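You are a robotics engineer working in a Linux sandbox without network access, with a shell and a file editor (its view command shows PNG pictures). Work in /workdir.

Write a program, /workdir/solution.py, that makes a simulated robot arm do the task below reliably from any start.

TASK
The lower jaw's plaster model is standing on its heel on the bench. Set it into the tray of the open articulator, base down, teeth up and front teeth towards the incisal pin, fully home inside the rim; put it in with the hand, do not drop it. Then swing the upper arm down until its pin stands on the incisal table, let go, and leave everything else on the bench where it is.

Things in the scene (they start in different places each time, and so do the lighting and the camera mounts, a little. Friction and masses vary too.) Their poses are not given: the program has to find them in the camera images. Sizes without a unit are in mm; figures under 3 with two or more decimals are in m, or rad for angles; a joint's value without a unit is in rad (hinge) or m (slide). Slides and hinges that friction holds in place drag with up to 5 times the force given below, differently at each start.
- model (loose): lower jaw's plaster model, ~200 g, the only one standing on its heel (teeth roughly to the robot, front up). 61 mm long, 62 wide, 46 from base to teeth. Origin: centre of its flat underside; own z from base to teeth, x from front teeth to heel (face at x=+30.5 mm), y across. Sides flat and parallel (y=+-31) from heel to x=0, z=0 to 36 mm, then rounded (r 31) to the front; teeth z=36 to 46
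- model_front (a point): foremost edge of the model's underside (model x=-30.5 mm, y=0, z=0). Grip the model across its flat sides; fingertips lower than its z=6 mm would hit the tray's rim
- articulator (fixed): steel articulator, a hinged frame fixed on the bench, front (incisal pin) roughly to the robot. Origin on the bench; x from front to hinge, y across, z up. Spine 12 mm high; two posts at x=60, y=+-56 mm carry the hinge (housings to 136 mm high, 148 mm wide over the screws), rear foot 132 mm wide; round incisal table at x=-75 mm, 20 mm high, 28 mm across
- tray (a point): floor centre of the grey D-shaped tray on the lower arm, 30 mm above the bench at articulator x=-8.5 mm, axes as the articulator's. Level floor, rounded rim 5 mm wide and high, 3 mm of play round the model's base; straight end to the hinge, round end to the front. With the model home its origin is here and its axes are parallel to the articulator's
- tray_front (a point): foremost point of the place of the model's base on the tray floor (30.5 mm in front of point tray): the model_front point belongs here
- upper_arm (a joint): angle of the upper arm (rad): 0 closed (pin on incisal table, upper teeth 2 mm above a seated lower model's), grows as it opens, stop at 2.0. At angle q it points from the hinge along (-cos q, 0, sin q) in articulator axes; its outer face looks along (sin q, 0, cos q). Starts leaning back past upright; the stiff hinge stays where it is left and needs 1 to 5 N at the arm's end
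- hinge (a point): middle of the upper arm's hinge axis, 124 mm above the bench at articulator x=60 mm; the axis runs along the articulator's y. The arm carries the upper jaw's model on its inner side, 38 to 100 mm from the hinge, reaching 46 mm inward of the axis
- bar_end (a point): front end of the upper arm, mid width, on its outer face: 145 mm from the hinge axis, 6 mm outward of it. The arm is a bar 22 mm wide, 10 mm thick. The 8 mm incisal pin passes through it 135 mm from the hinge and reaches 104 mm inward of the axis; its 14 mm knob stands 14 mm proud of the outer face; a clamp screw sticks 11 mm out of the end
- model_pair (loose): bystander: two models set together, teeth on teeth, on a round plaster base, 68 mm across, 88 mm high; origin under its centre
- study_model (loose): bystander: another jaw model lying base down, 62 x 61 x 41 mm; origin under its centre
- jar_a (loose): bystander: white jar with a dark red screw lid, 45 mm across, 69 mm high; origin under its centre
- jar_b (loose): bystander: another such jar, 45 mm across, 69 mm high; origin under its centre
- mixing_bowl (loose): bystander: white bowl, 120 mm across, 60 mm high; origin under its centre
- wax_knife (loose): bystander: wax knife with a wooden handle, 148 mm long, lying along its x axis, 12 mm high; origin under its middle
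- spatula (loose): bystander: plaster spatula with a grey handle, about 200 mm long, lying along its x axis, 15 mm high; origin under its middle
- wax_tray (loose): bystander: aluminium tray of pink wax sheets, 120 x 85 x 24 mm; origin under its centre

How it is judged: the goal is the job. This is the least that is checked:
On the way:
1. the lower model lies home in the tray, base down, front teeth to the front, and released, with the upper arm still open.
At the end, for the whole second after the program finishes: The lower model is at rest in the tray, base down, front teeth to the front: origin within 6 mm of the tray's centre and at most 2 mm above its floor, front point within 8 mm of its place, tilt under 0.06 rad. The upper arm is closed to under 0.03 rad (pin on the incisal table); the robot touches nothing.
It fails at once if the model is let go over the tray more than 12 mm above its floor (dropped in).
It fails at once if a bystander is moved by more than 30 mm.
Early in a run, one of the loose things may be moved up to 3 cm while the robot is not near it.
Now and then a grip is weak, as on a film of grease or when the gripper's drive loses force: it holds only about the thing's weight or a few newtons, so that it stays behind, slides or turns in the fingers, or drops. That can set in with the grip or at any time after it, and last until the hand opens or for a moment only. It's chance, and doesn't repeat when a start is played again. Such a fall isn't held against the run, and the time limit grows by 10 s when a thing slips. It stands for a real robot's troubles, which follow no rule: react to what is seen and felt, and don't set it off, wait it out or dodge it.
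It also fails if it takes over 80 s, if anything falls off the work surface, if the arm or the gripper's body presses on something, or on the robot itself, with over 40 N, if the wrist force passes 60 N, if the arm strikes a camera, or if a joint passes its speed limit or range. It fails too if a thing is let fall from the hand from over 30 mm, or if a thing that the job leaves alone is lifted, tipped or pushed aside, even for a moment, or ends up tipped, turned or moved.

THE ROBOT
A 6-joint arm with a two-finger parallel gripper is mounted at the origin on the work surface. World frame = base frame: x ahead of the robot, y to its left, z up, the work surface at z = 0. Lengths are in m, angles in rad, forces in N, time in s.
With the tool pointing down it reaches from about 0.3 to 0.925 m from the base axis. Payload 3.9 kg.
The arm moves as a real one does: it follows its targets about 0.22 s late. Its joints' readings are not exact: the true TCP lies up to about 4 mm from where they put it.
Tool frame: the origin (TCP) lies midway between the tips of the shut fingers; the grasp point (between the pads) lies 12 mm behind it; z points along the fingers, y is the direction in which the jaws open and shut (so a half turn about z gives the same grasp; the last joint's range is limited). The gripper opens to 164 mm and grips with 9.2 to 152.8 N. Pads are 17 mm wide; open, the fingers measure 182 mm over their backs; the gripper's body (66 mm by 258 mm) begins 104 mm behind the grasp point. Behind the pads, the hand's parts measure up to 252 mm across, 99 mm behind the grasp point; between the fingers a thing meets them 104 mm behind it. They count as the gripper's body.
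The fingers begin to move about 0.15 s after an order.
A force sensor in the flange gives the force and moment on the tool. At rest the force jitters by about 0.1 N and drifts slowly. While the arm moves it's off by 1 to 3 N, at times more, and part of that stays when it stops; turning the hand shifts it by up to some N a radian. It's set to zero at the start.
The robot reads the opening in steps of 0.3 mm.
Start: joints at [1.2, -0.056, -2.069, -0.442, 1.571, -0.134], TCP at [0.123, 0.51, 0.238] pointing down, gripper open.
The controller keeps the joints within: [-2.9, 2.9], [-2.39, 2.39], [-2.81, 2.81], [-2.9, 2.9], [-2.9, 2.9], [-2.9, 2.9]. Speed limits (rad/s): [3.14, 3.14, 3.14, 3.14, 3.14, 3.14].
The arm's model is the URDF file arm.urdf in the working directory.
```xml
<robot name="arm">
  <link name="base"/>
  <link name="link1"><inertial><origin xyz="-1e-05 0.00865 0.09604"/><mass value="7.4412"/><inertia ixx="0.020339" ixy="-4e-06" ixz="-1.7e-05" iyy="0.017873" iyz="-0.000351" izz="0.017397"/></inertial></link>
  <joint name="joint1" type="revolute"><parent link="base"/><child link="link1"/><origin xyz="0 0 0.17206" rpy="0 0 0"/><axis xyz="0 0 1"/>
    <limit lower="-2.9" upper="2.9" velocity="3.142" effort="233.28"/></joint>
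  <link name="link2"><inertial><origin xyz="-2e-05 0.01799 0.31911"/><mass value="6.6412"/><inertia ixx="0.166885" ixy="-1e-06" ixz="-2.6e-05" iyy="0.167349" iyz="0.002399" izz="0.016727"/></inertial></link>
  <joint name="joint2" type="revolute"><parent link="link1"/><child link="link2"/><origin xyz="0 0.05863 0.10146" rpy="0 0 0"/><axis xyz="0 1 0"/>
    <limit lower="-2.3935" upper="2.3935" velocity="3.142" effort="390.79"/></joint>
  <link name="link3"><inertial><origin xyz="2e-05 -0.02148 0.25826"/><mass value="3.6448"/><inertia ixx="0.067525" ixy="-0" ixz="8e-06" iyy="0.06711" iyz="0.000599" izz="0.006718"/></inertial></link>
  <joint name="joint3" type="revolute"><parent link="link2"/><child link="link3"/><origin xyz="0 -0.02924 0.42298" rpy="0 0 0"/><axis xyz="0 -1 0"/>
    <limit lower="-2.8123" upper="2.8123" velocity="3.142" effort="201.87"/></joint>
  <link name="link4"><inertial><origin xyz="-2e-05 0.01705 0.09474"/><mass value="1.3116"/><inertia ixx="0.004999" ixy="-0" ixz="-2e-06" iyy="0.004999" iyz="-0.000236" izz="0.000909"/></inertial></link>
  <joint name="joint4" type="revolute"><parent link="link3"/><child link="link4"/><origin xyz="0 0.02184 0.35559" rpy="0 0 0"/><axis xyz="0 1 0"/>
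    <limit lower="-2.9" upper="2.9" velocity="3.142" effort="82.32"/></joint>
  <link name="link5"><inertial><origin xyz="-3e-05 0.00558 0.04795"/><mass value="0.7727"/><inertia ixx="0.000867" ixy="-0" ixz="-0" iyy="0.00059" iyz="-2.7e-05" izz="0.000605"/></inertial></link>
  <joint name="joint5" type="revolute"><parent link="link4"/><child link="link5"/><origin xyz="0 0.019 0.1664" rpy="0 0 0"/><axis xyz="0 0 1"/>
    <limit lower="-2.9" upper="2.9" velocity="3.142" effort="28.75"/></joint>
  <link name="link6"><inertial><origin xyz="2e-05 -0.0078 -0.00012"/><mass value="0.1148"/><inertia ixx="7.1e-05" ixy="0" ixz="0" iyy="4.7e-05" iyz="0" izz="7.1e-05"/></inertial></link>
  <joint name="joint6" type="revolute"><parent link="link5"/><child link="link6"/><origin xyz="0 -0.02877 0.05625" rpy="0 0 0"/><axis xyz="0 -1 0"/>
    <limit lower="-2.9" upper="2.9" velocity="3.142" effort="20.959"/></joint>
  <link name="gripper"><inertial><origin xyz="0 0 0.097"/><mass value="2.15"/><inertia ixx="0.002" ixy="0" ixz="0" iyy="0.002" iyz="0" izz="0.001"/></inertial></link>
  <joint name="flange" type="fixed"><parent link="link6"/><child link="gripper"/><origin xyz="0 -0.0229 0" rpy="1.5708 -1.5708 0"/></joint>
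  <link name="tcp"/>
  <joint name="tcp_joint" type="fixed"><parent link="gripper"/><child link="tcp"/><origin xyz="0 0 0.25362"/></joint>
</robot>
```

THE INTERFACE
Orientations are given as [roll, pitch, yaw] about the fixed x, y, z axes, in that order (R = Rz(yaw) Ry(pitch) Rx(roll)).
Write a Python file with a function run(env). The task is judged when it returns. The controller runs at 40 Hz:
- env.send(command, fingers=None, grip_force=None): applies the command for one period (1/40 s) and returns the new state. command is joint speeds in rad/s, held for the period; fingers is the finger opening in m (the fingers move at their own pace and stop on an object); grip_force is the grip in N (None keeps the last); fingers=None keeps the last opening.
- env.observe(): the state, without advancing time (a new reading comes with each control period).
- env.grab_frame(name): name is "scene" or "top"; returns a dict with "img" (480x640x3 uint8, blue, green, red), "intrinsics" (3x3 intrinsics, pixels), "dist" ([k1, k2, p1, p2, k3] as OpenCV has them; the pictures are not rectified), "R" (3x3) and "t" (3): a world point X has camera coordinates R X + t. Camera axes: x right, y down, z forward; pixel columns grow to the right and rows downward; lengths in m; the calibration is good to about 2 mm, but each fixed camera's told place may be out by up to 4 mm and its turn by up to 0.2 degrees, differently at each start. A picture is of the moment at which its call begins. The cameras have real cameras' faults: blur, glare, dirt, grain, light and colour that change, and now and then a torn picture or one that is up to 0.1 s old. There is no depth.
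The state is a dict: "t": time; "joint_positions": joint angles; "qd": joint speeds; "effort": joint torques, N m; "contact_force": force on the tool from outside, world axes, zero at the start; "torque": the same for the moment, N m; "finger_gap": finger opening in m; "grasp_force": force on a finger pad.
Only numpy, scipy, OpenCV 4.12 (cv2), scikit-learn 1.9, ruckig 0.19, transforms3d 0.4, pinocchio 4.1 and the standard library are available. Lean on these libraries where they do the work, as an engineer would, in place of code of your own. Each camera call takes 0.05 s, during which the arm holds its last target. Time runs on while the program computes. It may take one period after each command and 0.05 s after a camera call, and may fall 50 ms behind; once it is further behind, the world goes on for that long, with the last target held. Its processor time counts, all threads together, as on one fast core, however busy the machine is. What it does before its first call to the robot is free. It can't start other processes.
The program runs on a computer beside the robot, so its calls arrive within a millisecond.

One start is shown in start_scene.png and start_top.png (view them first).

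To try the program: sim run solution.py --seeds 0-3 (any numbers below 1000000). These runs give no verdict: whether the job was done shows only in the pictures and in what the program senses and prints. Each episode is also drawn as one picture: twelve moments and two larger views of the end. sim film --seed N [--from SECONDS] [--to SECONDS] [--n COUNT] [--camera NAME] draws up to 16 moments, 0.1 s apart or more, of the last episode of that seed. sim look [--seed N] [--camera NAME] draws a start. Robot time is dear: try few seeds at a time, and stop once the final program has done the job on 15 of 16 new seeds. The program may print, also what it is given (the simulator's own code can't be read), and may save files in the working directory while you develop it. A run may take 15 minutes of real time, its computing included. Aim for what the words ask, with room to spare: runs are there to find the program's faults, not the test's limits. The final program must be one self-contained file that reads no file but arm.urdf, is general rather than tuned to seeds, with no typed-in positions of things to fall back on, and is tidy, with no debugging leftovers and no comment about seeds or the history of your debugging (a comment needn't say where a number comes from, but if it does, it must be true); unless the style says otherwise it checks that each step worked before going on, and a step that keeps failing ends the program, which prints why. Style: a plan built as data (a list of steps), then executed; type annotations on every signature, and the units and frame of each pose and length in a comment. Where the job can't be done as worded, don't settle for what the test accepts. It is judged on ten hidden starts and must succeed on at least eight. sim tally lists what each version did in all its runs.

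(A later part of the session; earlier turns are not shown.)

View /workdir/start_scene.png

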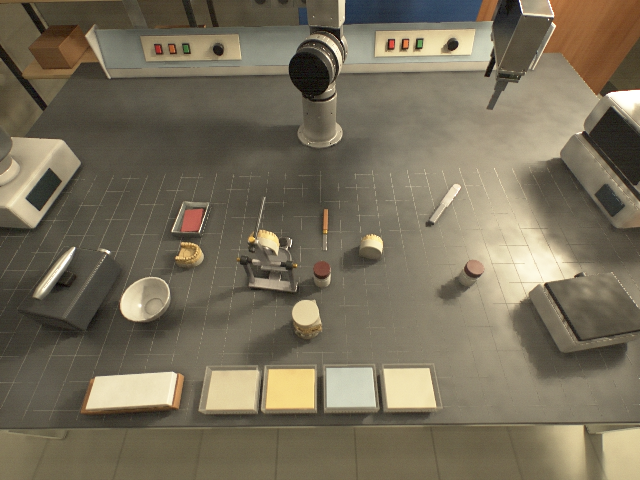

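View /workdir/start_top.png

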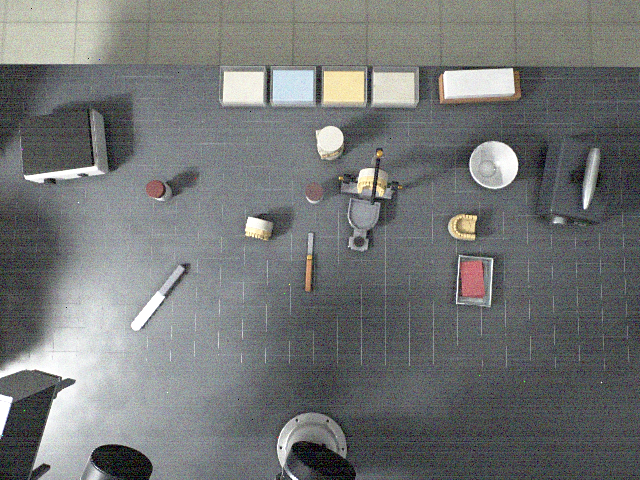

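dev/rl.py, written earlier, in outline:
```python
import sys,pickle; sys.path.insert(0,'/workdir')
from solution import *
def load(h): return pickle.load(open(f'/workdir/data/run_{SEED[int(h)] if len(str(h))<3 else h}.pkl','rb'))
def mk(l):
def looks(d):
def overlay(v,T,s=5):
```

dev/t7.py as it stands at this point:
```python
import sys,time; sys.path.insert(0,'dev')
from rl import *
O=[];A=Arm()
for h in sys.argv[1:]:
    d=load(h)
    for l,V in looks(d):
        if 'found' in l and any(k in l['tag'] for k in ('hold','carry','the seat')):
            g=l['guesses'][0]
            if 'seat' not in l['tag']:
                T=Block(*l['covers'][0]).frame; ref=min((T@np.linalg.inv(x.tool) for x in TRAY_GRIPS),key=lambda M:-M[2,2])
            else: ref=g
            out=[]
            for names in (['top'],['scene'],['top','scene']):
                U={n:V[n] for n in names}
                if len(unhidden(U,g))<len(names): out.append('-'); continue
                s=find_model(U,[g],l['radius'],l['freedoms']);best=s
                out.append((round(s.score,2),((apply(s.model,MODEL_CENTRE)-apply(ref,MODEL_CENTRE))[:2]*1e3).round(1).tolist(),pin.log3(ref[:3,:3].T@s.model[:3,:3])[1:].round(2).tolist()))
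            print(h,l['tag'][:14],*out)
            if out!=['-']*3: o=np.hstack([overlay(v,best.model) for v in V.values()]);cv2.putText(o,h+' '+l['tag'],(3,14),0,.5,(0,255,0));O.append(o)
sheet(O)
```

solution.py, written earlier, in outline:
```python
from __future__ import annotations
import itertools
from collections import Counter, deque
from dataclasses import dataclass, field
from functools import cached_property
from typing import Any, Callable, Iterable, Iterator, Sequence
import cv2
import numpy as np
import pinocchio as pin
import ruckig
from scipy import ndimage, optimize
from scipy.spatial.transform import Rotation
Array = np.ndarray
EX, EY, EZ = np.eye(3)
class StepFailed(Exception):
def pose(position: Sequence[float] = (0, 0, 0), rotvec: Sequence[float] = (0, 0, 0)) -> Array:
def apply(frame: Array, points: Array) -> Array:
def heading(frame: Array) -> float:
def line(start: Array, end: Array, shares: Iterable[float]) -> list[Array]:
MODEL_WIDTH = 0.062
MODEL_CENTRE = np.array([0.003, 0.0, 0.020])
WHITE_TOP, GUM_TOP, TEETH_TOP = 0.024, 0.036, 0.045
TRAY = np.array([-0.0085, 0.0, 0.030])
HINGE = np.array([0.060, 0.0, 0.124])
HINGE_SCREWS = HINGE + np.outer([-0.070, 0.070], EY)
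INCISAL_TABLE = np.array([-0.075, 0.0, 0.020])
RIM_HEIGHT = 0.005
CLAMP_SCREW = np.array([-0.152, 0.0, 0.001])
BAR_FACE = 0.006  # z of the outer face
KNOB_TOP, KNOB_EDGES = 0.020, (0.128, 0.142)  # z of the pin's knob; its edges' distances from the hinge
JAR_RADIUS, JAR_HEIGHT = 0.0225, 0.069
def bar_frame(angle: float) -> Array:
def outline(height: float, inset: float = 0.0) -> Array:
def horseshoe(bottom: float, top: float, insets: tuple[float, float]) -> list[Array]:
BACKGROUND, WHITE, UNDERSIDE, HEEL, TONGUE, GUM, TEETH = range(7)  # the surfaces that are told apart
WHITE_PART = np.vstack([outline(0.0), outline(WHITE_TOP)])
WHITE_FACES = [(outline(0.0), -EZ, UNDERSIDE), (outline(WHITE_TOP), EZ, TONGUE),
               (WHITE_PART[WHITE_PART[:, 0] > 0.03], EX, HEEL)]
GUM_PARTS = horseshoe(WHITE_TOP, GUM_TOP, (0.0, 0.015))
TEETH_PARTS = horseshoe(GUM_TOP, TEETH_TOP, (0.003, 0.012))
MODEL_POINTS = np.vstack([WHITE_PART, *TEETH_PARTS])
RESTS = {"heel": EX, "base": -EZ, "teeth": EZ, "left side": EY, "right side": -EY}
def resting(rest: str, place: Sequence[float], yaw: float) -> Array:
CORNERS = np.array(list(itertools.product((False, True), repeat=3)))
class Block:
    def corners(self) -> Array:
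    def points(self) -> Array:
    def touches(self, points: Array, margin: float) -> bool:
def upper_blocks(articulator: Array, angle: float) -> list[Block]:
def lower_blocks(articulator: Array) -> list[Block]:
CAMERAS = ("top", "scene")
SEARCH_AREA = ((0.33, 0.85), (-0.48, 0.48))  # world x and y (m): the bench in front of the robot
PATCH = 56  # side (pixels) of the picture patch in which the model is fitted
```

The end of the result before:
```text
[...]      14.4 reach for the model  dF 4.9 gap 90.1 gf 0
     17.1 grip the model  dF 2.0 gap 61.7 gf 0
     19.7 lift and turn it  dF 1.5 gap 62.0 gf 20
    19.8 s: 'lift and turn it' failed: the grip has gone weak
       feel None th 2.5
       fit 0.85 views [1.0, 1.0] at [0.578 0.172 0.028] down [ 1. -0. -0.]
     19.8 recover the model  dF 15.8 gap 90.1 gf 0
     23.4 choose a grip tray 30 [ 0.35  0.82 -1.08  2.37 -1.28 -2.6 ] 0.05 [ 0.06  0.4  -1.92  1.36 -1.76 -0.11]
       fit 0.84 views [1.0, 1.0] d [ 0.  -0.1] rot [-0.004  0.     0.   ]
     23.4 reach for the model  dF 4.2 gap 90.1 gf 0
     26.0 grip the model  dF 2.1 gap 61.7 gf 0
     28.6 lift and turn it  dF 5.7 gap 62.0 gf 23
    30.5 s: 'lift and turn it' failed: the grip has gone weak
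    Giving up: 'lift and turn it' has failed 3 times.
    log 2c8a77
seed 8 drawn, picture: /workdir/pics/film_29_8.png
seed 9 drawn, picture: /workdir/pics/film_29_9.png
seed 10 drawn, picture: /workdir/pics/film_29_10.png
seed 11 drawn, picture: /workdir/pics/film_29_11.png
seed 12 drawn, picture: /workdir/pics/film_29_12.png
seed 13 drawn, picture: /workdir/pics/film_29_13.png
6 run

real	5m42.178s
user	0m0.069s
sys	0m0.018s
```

```bash
cd /workdir; cat > dev/t8.py <<'E'
import sys; sys.path.insert(0,'dev')
from rl import *
K=Arm()
for h in sys.argv[1:]:
    d=load(h);L=d['L'];A=d['A'];H=A@pose(TRAY);print('seed',h)
    idx=[i for i,l in enumerate(L) if l[0]=='seat it']
    Z=np.array([K.tool(l[2])[2,3] for l in L])
    for i in idx:
        if Z[i+1]-Z[i]>.0008 and -.0003<Z[i]-Z[i-1]<-.00005:
            k=i
            while Z[k-1]-Z[k]>5e-5:k-=1
            W=lambda n:np.mean([np.r_[l[4],l[5]] for l in L[n-2:n+1]],0)
            o=[]
            for n in (i,i+5):
                T=K.tool(L[n][3]);ax=T[:3,2];c=W(n)-W(k);f=ax*(c[:3]@ax)+np.cross(c[3:],ax)/.2536
                o+=[(A[:3,:3].T@f).round(1),round(c[3:]@ax/f[2]*1e3)]
            p=apply(np.linalg.inv(H),apply(T,[0,0,-.012]))*1e3-[7,0,22.5]
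            print('  ',round(L[i][1],1),p.round(1),*o,'q6',L[i][3][5].round(2))
E
python3 dev/t8.py 8 9 10 11 bf8280; python3 dev/t7.py 8 9 10 11 bf8280
```

View /tmp/z.png

```text
seed 8
   19.3 [4.2 4.5 8.4] [-1.1 -0.   2.9] 13 [-2.4 -0.5  9.2] 19 q6 0.07
   21.7 [ 4.  -5.1  6.9] [-0.4  0.7  2.6] -18 [-0.6  1.8  4.6] -15 q6 0.06
   23.7 [ 7.8 -5.4  8. ] [-1.9 -0.1  3.8] 2 [-5.7 -0.2 10.9] 4 q6 0.06
   26.0 [ 0.  -5.3  7.3] [-1.  0.  3.] -18 [-2.4 -0.1  7.2] -19 q6 0.06
   28.9 [ 4.1 -1.4  3.6] [-0.7  0.1  3. ] 20 [-1.6  0.2  7.2] 20 q6 0.07
seed 9
   18.9 [2.6 3.3 7. ] [-1.3  0.3  5.1] 18 [-3.1 -0.  11.9] 18 q6 2.7
   21.4 [ 2.4 -6.6  4.5] [-1.  -0.3  2.9] -19 [-1.8 -0.3  7.3] -20 q6 2.69
   23.1 [ 6.3 -6.9  7.8] [-2.  -0.3  2.6] -12 [-4.9 -1.2  5.3] -4 q6 2.69
   24.9 [-1.5 -6.5  7.8] [-0.   0.2  2.9] -6 [0.6 0.7 5.3] -8 q6 2.68
   27.4 [ 2.5 -3.3  4.5] [-0.5 -3.2  3.4] -12 [-3.  -4.4 11.5] -23 q6 2.69
   29.0 [  2.6 -10.5   9.1] [-0.2  0.6  2.5] -24 [-0.8  1.6  5.2] -19 q6 2.68
   30.9 [ 5.9 -2.5  7. ] [-3.6 -0.6  2.9] 1 [-5.4 -0.8  4. ] 2 q6 2.7
   32.5 [  6.6 -10.5   9. ] [-0.6  1.   2.8] -11 [-1.4  2.2  5.2] -9 q6 2.69
   34.5 [-0.7 -3.6  6.8] [ 0.5 -0.2  2.6] -1 [ 0.9 -0.4  4.7] 0 q6 2.69
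   36.1 [-0.6 -9.9  8.9] [-0.7  0.3  2.6] -20 [-1.4  1.   5.4] -15 q6 2.68
   60.0 [0.9 4.  5.2] [-1.8  0.2  5.4] 17 [-4.   0.3 12.7] 15 q6 2.64
   63.0 [ 0.9 -6.   0.3] [-0.8 -0.2  3. ] -14 [-1.9 -0.4  7.9] -12 q6 2.62
seed 10
   19.2 [3.5 4.4 8.6] [-1.1 -0.   3.5] 9 [-3.  -0.   9.9] 11 q6 -2.84
   21.3 [ 3.6 -5.3  8.8] [0.2 0.8 2.9] -12 [1.1 1.4 4.3] -9 q6 -2.86
   23.9 [ 7.4 -5.5  5.2] [-0.7 -0.4  2.9] -16 [-2.  -1.1  7.9] -17 q6 -2.86
   25.8 [-0.6 -5.6  9.5] [-0.5  0.1  3. ] -16 [-2.1 -0.1  7.4] -14 q6 -2.86
   27.9 [ 3.6 -1.7  7.7] [ 0.9 -0.3  2.7] -3 [ 2.  -0.7  3.8] -1 q6 -2.85
   29.7 [ 3.4 -9.5 10.1] [-1.2 -0.1  3.4] -22 [-2.9 -0.9 10. ] -18 q6 -2.87
   32.5 [ 7.5 -1.6  5.2] [-0.7 -0.   3.9] -15 [-1.9 -0.4  8.1] -17 q6 -2.86
   34.3 [ 7.4 -9.5 10.1] [-1.1 -0.1  3.4] -26 [-2.8 -1.   9.8] -21 q6 -2.87
   36.2 [ 0.2 -2.4  9.1] [-0.9 -0.2  3.2] -15 [-1.9 -0.3  6.4] -14 q6 -2.85
   37.9 [ 0.3 -8.6 10. ] [-0.8 -0.1  4.2] -16 [-2.2 -0.3  9.6] -17 q6 -2.86
   61.1 [ 9.  12.1  5.6] [-1.9  0.2  5.1] 8 [-3.9  0.2 11.9] 10 q6 -2.84
   63.2 [8.7 2.2 5.4] [-0.6 -0.2  3.1] 6 [-3.  -0.9  8.9] 7 q6 -2.85
   65.1 [12.9  2.2  5.6] [-1.2 -0.3  3.4] 1 [-2.5 -1.   9.1] 0 q6 -2.85
   67.2 [5.  1.9 5.3] [-0.2 -0.1  3.5] 25 [-0.8 -0.9  7. ] 20 q6 -2.85
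   69.2 [8.9 6.2 5.6] [-0.6  0.4  2.8] 17 [-2.3  0.6  8.2] 13 q6 -2.84
   71.3 [ 8.7 -1.9  5.2] [-1.1 -0.2  3.4] -4 [-3.6 -0.3  8.8] -4 q6 -2.86
   73.4 [13.   6.2  5.7] [-1.2  0.2  3.5] 7 [-2.9  0.3  8.9] 6 q6 -2.85
   75.4 [12.9 -1.8  5.6] [-1.2 -0.1  2.6] -4 [-2.3 -0.9  7.8] -4 q6 -2.86
   77.4 [5.7 5.3 5.6] [-1.3  0.2  3.8] 13 [-2.9  0.3  8.8] 15 q6 -2.84
8 check the hold (0.76, [-3.0, 5.7], [-0.03, -0.0]) (0.74, [1.3, 2.5], [-0.03, -0.01]) (0.75, [-2.1, 3.5], [0.02, -0.01])
8 carry it over  (0.62, [-3.6, 5.2], [0.01, 0.0]) - -
8 check the seat (0.73, [-0.4, 2.0], [-0.0, -0.03]) - -
9 check the hold (0.42, [-3.0, 3.5], [0.07, -0.0]) (0.78, [-1.0, 2.5], [0.1, 0.0]) (0.6, [-2.8, 3.7], [0.07, 0.01])
9 carry it over  (0.58, [-2.6, 6.1], [-0.0, -0.0]) - -
9 check the hold (0.37, [-2.7, 4.7], [0.08, 0.0]) (0.77, [-4.0, 5.1], [0.05, -0.0]) (0.57, [-3.1, 4.5], [0.09, 0.0])
9 carry it over  (0.55, [-0.9, 5.5], [0.01, -0.0]) - -
9 check the seat (0.49, [-1.3, 2.1], [-0.0, -0.03]) - -
10 check the hold - (0.56, [-1.7, 6.0], [0.0, -0.0]) -
10 check the hold - (0.52, [-8.3, -0.5], [0.03, 0.0]) -
11 check the hold (0.72, [-6.4, 0.5], [-0.02, 0.0]) (0.79, [-2.6, -1.5], [-0.01, 0.0]) (0.74, [-5.9, 0.4], [-0.03, -0.0])
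11 carry it over  (0.41, [-5.8, -1.1], [0.02, -0.0]) - -
11 check the hold - (0.77, [-5.3, -0.1], [-0.03, 0.0]) -
11 carry it over  (0.38, [-6.9, 0.8], [0.01, -0.0]) - -
11 check the hold - (0.78, [-4.9, -0.9], [-0.03, 0.0]) -
11 carry it over  (0.53, [-3.1, -6.5], [0.03, -0.0]) - -
11 check the seat (0.51, [-0.6, 1.0], [0.0, 0.03]) - -
bf8280 check the hold (0.65, [-3.4, 1.7], [0.1, -0.0]) (0.85, [-0.1, -0.5], [-0.05, -0.0]) (0.75, [-2.0, 2.1], [0.04, -0.01])
bf8280 carry it over  (0.73, [-0.8, 6.9], [-0.04, -0.0]) - -
bf8280 check the seat (0.77, [-0.9, 3.1], [0.0, 0.02]) - -
Traceback (most recent call last):
  File "/workdir/dev/t8.py", line 9, in <module>
    if Z[i+1]-Z[i]>.0008 and -.0003<Z[i]-Z[i-1]<-.00005:
       ~^^^^^
IndexError: index 2995 is out of bounds for axis 0 with size 2995
```

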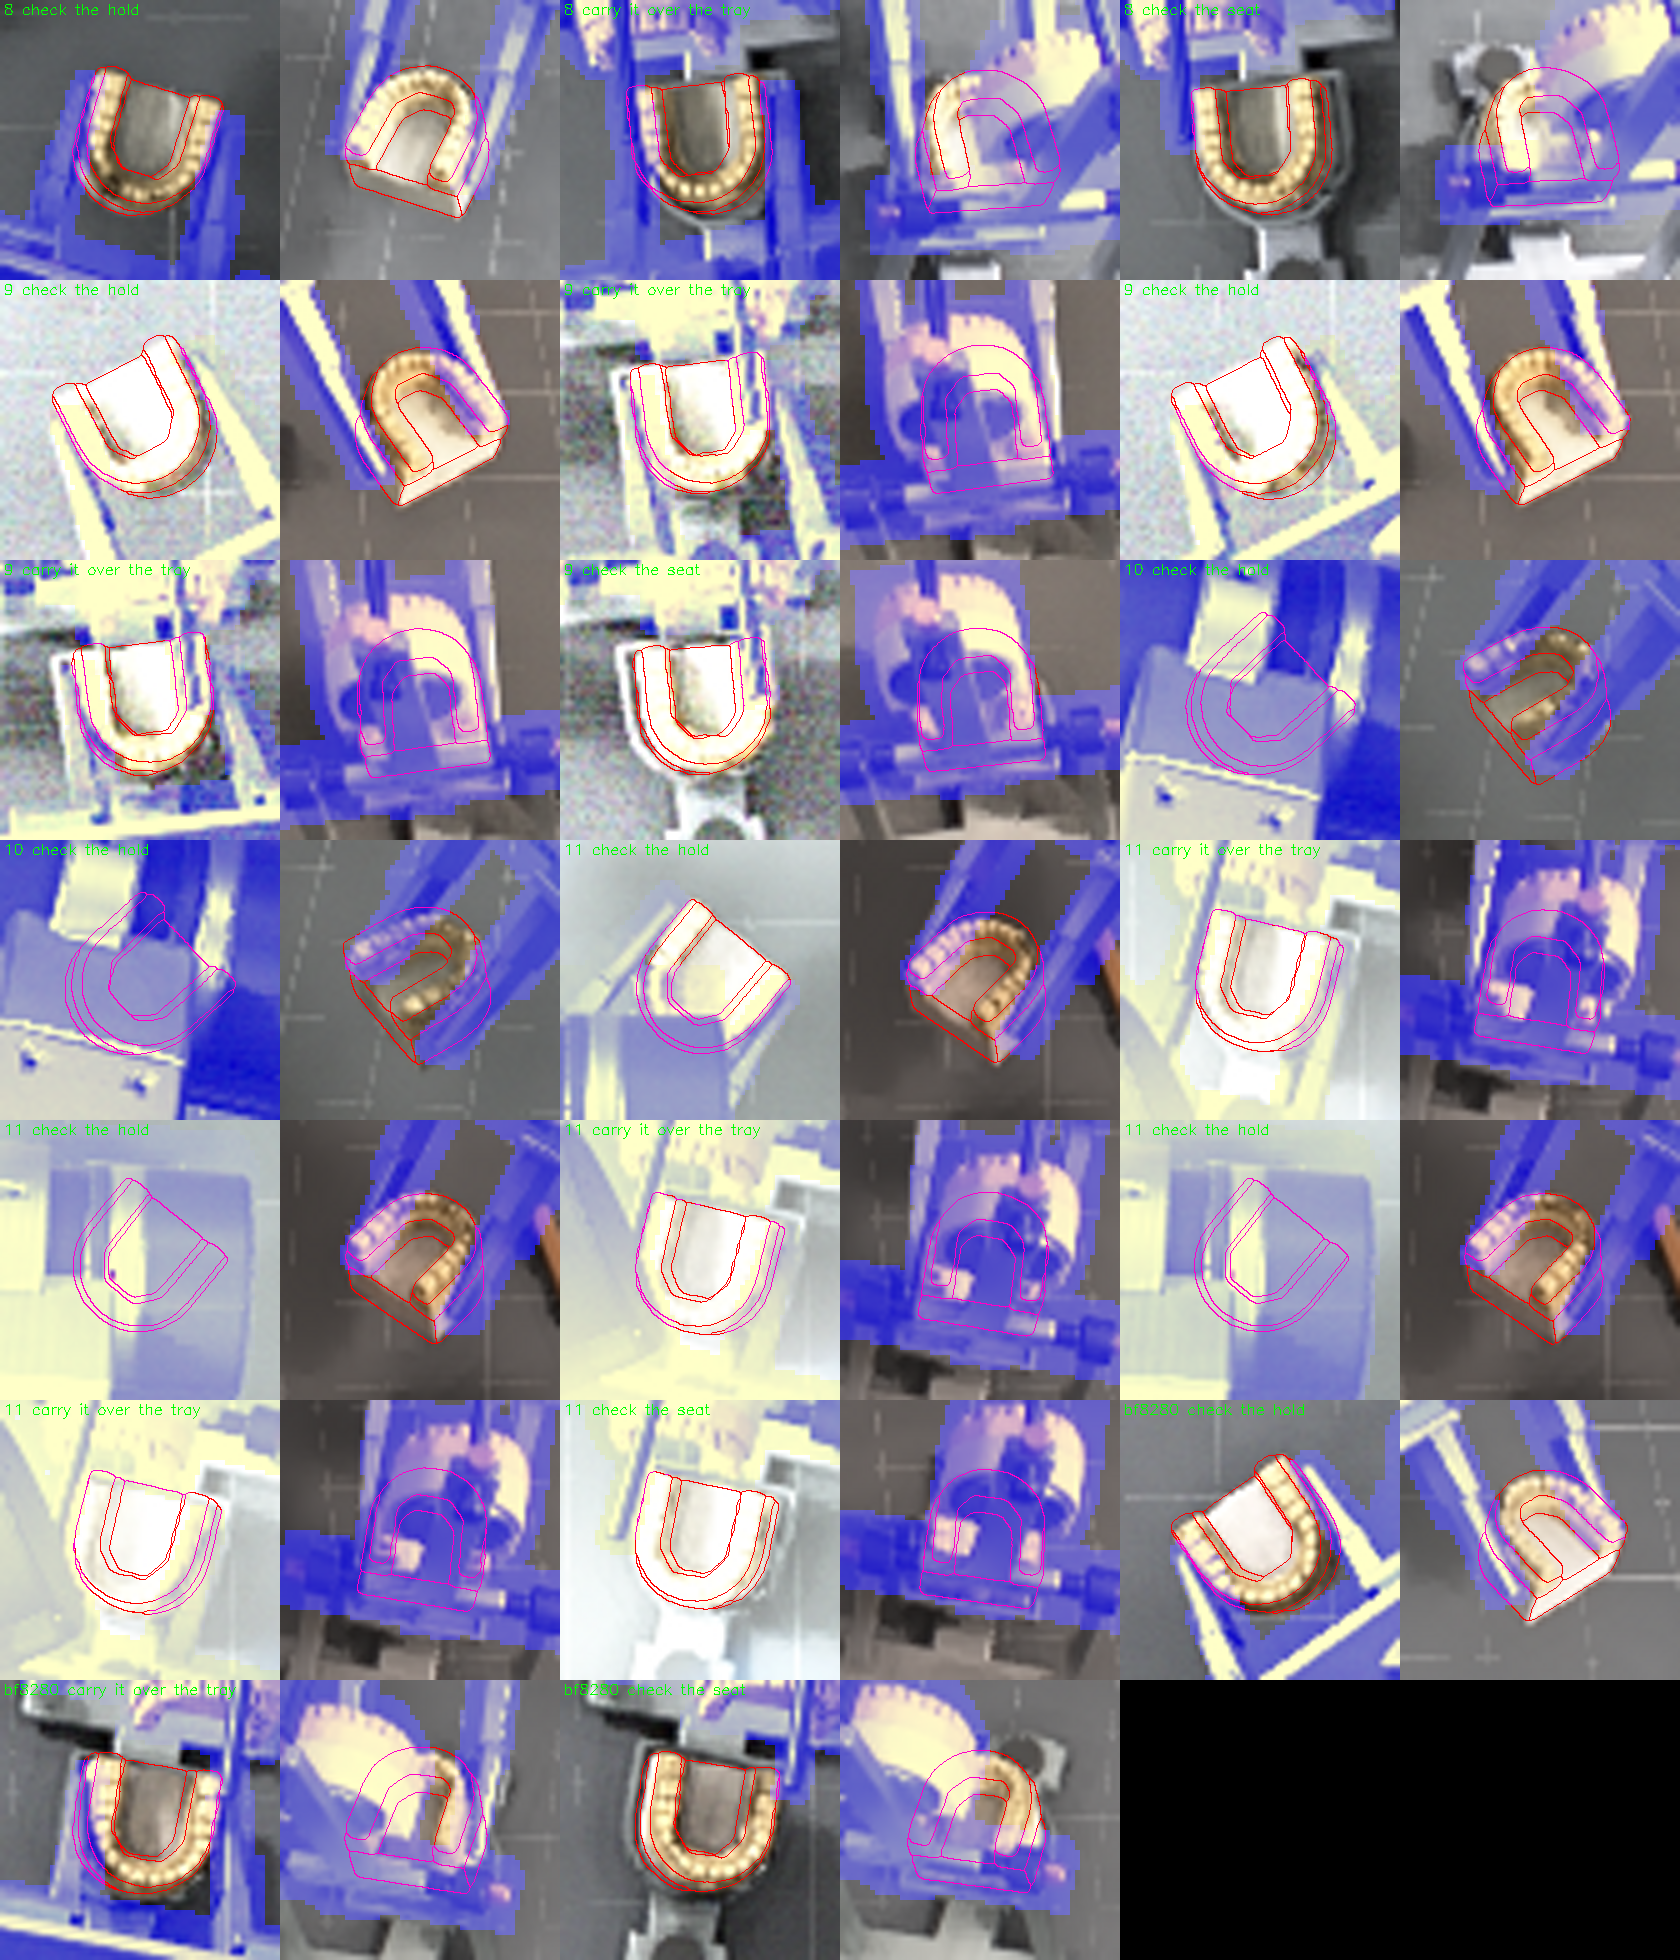

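```bash
cd /workdir; cat > dev/t8.py <<'E'
import sys; sys.path.insert(0,'dev')
from rl import *
K=Arm()
for h in sys.argv[1:]:
    d=load(h);L=d['L'];A=d['A'];H=A@pose(TRAY);print('seed',h)
    idx=[i for i,l in enumerate(L[:-9]) if l[0]=='seat it']
    Z=np.array([K.tool(l[2])[2,3] for l in L])
    for i in idx:
        if Z[i+1]-Z[i]>.0008 and -.0003<Z[i]-Z[i-1]<-.00005:
            k=i
            while Z[k-1]-Z[k]>5e-5:k-=1
            W=lambda a,b:np.mean([np.r_[l[4],l[5]] for l in L[a:b+1]],0)
            T=K.tool(L[i+5][3]);ax=T[:3,2];c=W(i+2,i+7)-W(k-4,k+4)
            p=apply(np.linalg.inv(H),apply(T,[0,0,-.012]))*1e3-[7,0,22.5]
            r=apply(T,[0,0,-.012])-A[:3,:3]@[.007,0,.0225+p[2]*1e-3-.004]-apply(T,[0,0,-.25362])
            f=ax*(c[:3]@ax)+np.cross(c[3:],ax)/.2536
            M=A[:3,:3].T@(c[3:]-np.cross(r,c[:3]));F=A[:3,:3].T@c[:3]
            M2=A[:3,:3].T@(c[3:]-np.cross(r,f)); a=A[:3,:3].T@ax; f=A[:3,:3].T@f
            print('  ',round(L[i][1],1),p.round(1),'F',F.round(1),'cop',round(-M[1]/F[2]*1e3),round(M[0]/F[2]*1e3),'y by axis',round(M2@a/(f[2]*a[0]-f[0]*a[2])*1e3))
E
python3 dev/t8.py 8 9 10 11 bf8280
cat > dev/t9.py <<'E'
import sys; sys.path.insert(0,'dev')
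from rl import *
import solution as S
def ncc(v,M,c,mask,wl):
    cov=draw_model(v,M,c);up=M[2,:3]
    sh=np.float32([0, 1 - 0.5 * abs(up[2]), 0.65 - 0.35 * up[2], 0.65 + 0.35 * up[0], 0.4, 0.85 - 0.3 * abs(up[2]), 0.85])
    f=lambda a,b:np.corrcoef(a[mask],b[mask])[0,1]
    return (1-wl)*f(crop(v.yellow,c),cov[...,GUM]+cov[...,TEETH])+wl*f(crop(v.light,c),cov@sh)
truth={'8':(-4,1.3),'9':(-2.3,5.5),'10':(-7,3),'11':(-6.5,1),'bf8280':(-1,2),'3':(-4,4),'4':(-8,3.5),'5':(-3,3.5),'6':(-6,2),'7':(-6,5.5)}
E=[]
for h in truth:
    d=load(h)
    for l,V in looks(d):
        if 'found' in l and any(k in l['tag'] for k in ('hold','carry')):
            g=l['guesses'][0];T=Block(*l['covers'][0]).frame; ref=min((T@np.linalg.inv(x.tool) for x in TRAY_GRIPS),key=lambda M:-M[2,2])
            for n,v in V.items():
                if not unhidden({n:v},g): continue
                s=find_model({n:v},[g],.012,l['freedoms']);o=[(apply(s.model,MODEL_CENTRE)-apply(ref,MODEL_CENTRE))[:2]*1e3];sc=[]
                M0=slide([v],ref,.012).model;c=patch_corner(v,M0);mask=(cv2.dilate((draw_model(v,M0,c)[...,0]<.5).astype(np.uint8),np.ones((9,9)))*crop(v.open,c))>0
                for wl in (0,.3):
                    r=optimize.minimize(lambda x:-ncc(v,pose([x[0]/1e3,x[1]/1e3,0])@M0,c,mask,wl),[0,0],method='Nelder-Mead',options=dict(initial_simplex=[[0,0],[2,0],[0,2]],xatol=.2,fatol=1e-3))
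                    o.append(r.x+(M0-ref)[:2,3]*1e3);sc.append(round(-r.fun,2))
                e=np.array(o)-truth[h];E.append((l['tag'][:5]+n,e));print(h,l['tag'][:9],n,e.round(1).tolist(),sc)
for k in sorted({e[0] for e in E}):
    X=np.array([e[1] for e in E if e[0]==k]);print(k,len(X),'mean',X.mean(0).round(1).tolist(),'rms',np.sqrt((X**2).mean(0)).round(1).tolist())
E
python3 dev/t9.py
```

```text
seed 8
   19.3 [4.2 4.5 8.4] F [-2.2 -0.7  9.2] cop 16 20 y by axis 28
   21.7 [ 4.  -5.1  6.9] F [-0.3  2.3  4.9] cop -4 -34 y by axis -33
   23.7 [ 7.8 -5.4  8. ] F [-5.9 -0.3 10.2] cop 43 8 y by axis 9
   26.0 [ 0.  -5.3  7.3] F [-2.2  0.5  7.7] cop 4 -27 y by axis -27
   28.9 [ 4.1 -1.4  3.6] F [-1.7 -0.3  7. ] cop 26 26 y by axis 24
seed 9
   18.9 [2.6 3.3 7. ] F [-2.7 -0.3 12.5] cop 8 18 y by axis 24
   21.4 [ 2.4 -6.6  4.5] F [-1.8  0.4  7.1] cop 26 -31 y by axis -23
   23.1 [ 6.3 -6.9  7.8] F [-4.7 -0.8  5. ] cop 32 -8 y by axis 12
   24.9 [-1.5 -6.5  7.8] F [0.7 1.1 5.7] cop -7 -18 y by axis -12
   27.4 [ 2.5 -3.3  4.5] F [-2.6 -3.  11.5] cop 14 -29 y by axis -19
   29.0 [  2.6 -10.5   9.1] F [-1.1  1.7  4.8] cop 45 -27 y by axis -31
   30.9 [ 5.9 -2.5  7. ] F [-4.9 -0.1  4.2] cop 9 -18 y by axis 46
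   32.5 [  6.6 -10.5   9. ] F [-1.4  2.3  5.4] cop 24 -24 y by axis -31
   34.5 [-0.7 -3.6  6.8] F [ 1.2 -0.3  4.8] cop -5 0 y by axis 4
   36.1 [-0.6 -9.9  8.9] F [-0.9  1.6  5.6] cop 4 -34 y by axis -26
   60.0 [0.9 4.  5.2] F [-4.1  0.1 12.4] cop 27 14 y by axis 25
   63.0 [ 0.9 -6.   0.3] F [-2.1 -0.   7.7] cop 26 -15 y by axis -17
seed 10
   19.2 [3.5 4.4 8.6] F [-2.7 -0.2 10.3] cop 7 12 y by axis 20
   21.3 [ 3.6 -5.3  8.8] F [1.2 1.2 4.2] cop 6 -4 y by axis -17
   23.9 [ 7.4 -5.5  5.2] F [-2.2  0.2  7.5] cop 33 -41 y by axis -23
   25.8 [-0.6 -5.6  9.5] F [-1.7  0.5  7.3] cop 12 -25 y by axis -24
   27.9 [ 3.6 -1.7  7.7] F [ 2.6 -0.7  4.4] cop -38 5 y by axis 5
   29.7 [ 3.4 -9.5 10.1] F [-3.  -0.3  9.7] cop 29 -24 y by axis -27
   32.5 [ 7.5 -1.6  5.2] F [-2.1  0.2  7.6] cop 37 -25 y by axis -24
   34.3 [ 7.4 -9.5 10.1] F [-2.7 -0.4  9.9] cop 15 -24 y by axis -31
   36.2 [ 0.2 -2.4  9.1] F [-0.9  0.3  7.4] cop -29 -20 y by axis -19
   37.9 [ 0.3 -8.6 10. ] F [-2.6  1.   9.1] cop 38 -39 y by axis -26
   61.1 [ 9.  12.1  5.6] F [-3.1 -0.3 12.5] cop 0 14 y by axis 17
   63.2 [8.7 2.2 5.4] F [-3.1 -1.3  9. ] cop 21 15 y by axis 20
   65.1 [12.9  2.2  5.6] F [-2.9 -0.2  8.4] cop 45 -15 y by axis 5
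   67.2 [5.  1.9 5.3] F [-1.  -1.3  6.7] cop 30 29 y by axis 32
   69.2 [8.9 6.2 5.6] F [-2.3 -0.2  8.1] cop 20 26 y by axis 21
   71.3 [ 8.7 -1.9  5.2] F [-4.1  0.1  8.3] cop 43 -9 y by axis -4
   73.4 [13.   6.2  5.7] F [-2.9 -0.2  8.1] cop 37 15 y by axis 9
   75.4 [12.9 -1.8  5.6] F [-2.3 -0.6  7.7] cop 21 -8 y by axis -3
   77.4 [5.7 5.3 5.6] F [-2.4 -0.   8.8] cop 10 18 y by axis 26
seed 11
   65.6 [ 2.5 17.2  5.5] F [-4.3 -0.2 12.3] cop 18 22 y by axis 19
   67.7 [2.4 7.3 5.3] F [-1.3 -1.2  8.7] cop -19 20 y by axis 20
   69.7 [6.4 7.  4.4] F [ 0.  -2.8  4.4] cop 1 43 y by axis 37
   71.8 [-1.6  7.2  5.3] F [-2.3 -0.1  8.7] cop -8 24 y by axis 22
   73.7 [ 2.4 11.4  5.5] F [-3.   0.2  8.5] cop 18 28 y by axis 23
   75.8 [2.5 3.4 5. ] F [ 0.9 -0.6  7.1] cop -42 -3 y by axis -9
   77.9 [ 6.4 11.4  5.5] F [-2.7  0.4  8.6] cop 10 21 y by axis 24
   80.9 [6.4 3.3 0.6] F [-3.3 -0.7  9.2] cop 27 6 y by axis 1
seed bf8280
   36.1 [2.5 3.1 8.1] F [-5.8 -0.4 14.4] cop 27 23 y by axis 26
   38.2 [ 2.7 -6.6  8. ] F [0.5 1.4 4.1] cop 31 -9 y by axis -25
   40.2 [ 6.4 -6.6  7.3] F [-0.2  2.6  1.6] cop 141 -19 y by axis -48
   42.1 [-1.4 -6.9  8.6] F [-3.9  0.2  8.8] cop 34 -30 y by axis -34
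   44.8 [ 2.5 -2.9  4.1] F [-2.8  1.3  8.9] cop 22 -37 y by axis -22
8 check the top [[1.0, 4.4], [1.2, 1.2], [1.2, 1.9]] [0.95, 0.85]
8 check the scene [[5.3, 1.2], [4.7, -0.0], [4.5, 1.0]] [0.87, 0.79]
8 carry it  top [[0.4, 3.9], [1.3, -1.7], [1.4, -0.7]] [0.91, 0.76]
9 check the top [[-0.7, -2.0], [-1.8, -6.1], [-1.2, -2.9]] [0.68, 0.51]
9 check the scene [[1.3, -3.0], [1.8, -5.3], [0.9, -2.9]] [0.93, 0.84]
9 carry it  top [[-0.3, 0.6], [-0.7, -3.3], [-0.6, -1.6]] [0.6, 0.58]
9 check the top [[-0.4, -0.8], [-1.5, -7.1], [-0.9, -2.6]] [0.68, 0.48]
9 check the scene [[-1.7, -0.4], [-0.3, -4.0], [-0.4, -2.4]] [0.93, 0.84]
9 carry it  top [[1.4, 0.0], [-0.6, -1.9], [-0.3, -0.4]] [0.61, 0.57]
10 check the scene [[5.3, 3.0], [5.8, 1.6], [4.4, 1.4]] [0.94, 0.71]
10 check the scene [[-1.3, -3.5], [4.7, -1.3], [2.5, -0.9]] [0.94, 0.69]
11 check the top [[0.1, -0.5], [-0.0, -1.9], [0.1, -1.3]] [0.72, 0.72]
11 check the scene [[3.9, -2.5], [4.1, -2.4], [4.3, -1.7]] [0.93, 0.85]
11 carry it  top [[0.7, -2.1], [-1.7, -11.6], [-1.6, -9.2]] [0.68, 0.53]
11 check the scene [[1.2, -1.1], [-0.2, -2.5], [-0.3, -1.7]] [0.92, 0.83]
11 carry it  top [[-0.4, -0.2], [-2.2, -11.1], [-2.0, -8.7]] [0.66, 0.55]
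11 check the scene [[1.6, -1.9], [0.9, -2.8], [0.9, -2.6]] [0.93, 0.84]
11 carry it  top [[3.4, -7.5], [-2.8, -11.3], [-1.7, -10.3]] [0.77, 0.61]
bf8280 check the top [[-2.4, -0.3], [-3.0, -1.6], [-2.3, -1.3]] [0.95, 0.78]
bf8280 check the scene [[0.9, -2.5], [1.8, -2.1], [1.6, -1.2]] [0.94, 0.9]
bf8280 carry it  top [[0.2, 4.9], [-2.4, 2.4], [-1.7, 2.8]] [0.87, 0.79]
3 check the top [[-1.1, -1.3], [-0.6, -4.6], [-0.7, -3.0]] [0.89, 0.77]
3 check the scene [[0.4, -1.0], [6.0, -6.6], [4.8, -5.2]] [0.91, 0.83]
3 carry it  top [[0.1, 1.0], [0.8, -1.5], [0.7, -0.7]] [0.9, 0.79]
4 check the scene [[7.0, -0.0], [9.8, -1.2], [9.0, -1.3]] [0.92, 0.78]
4 carry it  top [[-0.3, 0.4], [0.1, -4.6], [0.1, -2.7]] [0.81, 0.72]
5 check the top [[-0.5, -4.1], [-0.7, -5.0], [-0.3, -3.8]] [0.78, 0.7]
5 check the scene [[0.4, -3.9], [2.8, -5.0], [2.8, -4.2]] [0.93, 0.86]
5 carry it  top [[0.1, 1.5], [-0.5, -1.2], [-0.4, -0.4]] [0.89, 0.84]
6 check the top [[0.6, 2.0], [1.2, 0.7], [1.0, 1.1]] [0.88, 0.78]
6 check the scene [[5.8, 1.4], [8.6, 0.4], [6.8, 0.5]] [0.88, 0.75]
6 carry it  top [[-1.0, -0.5], [0.0, -3.2], [-0.3, -2.7]] [0.71, 0.66]
7 check the top [[-1.6, -3.5], [-1.1, -8.0], [-0.8, -6.2]] [0.87, 0.71]
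7 check the scene [[1.8, 0.2], [8.0, -5.5], [6.7, -4.4]] [0.92, 0.79]
7 carry it  top [[-0.1, 1.3], [0.4, -2.2], [0.4, -1.3]] [0.87, 0.76]
carrytop 12 mean [[0.3, 0.3], [-0.7, -4.3], [-0.5, -3.0]] rms [[1.1, 3.0], [1.4, 6.1], [1.1, 4.9]]
checkscene 14 mean [[2.3, -1.0], [4.2, -2.6], [3.5, -1.8]] rms [[3.5, 2.2], [5.2, 3.5], [4.4, 2.6]]
checktop 9 mean [[-0.6, -0.7], [-0.7, -3.6], [-0.4, -2.0]] rms [[1.1, 2.6], [1.5, 4.8], [1.1, 3.1]]
```

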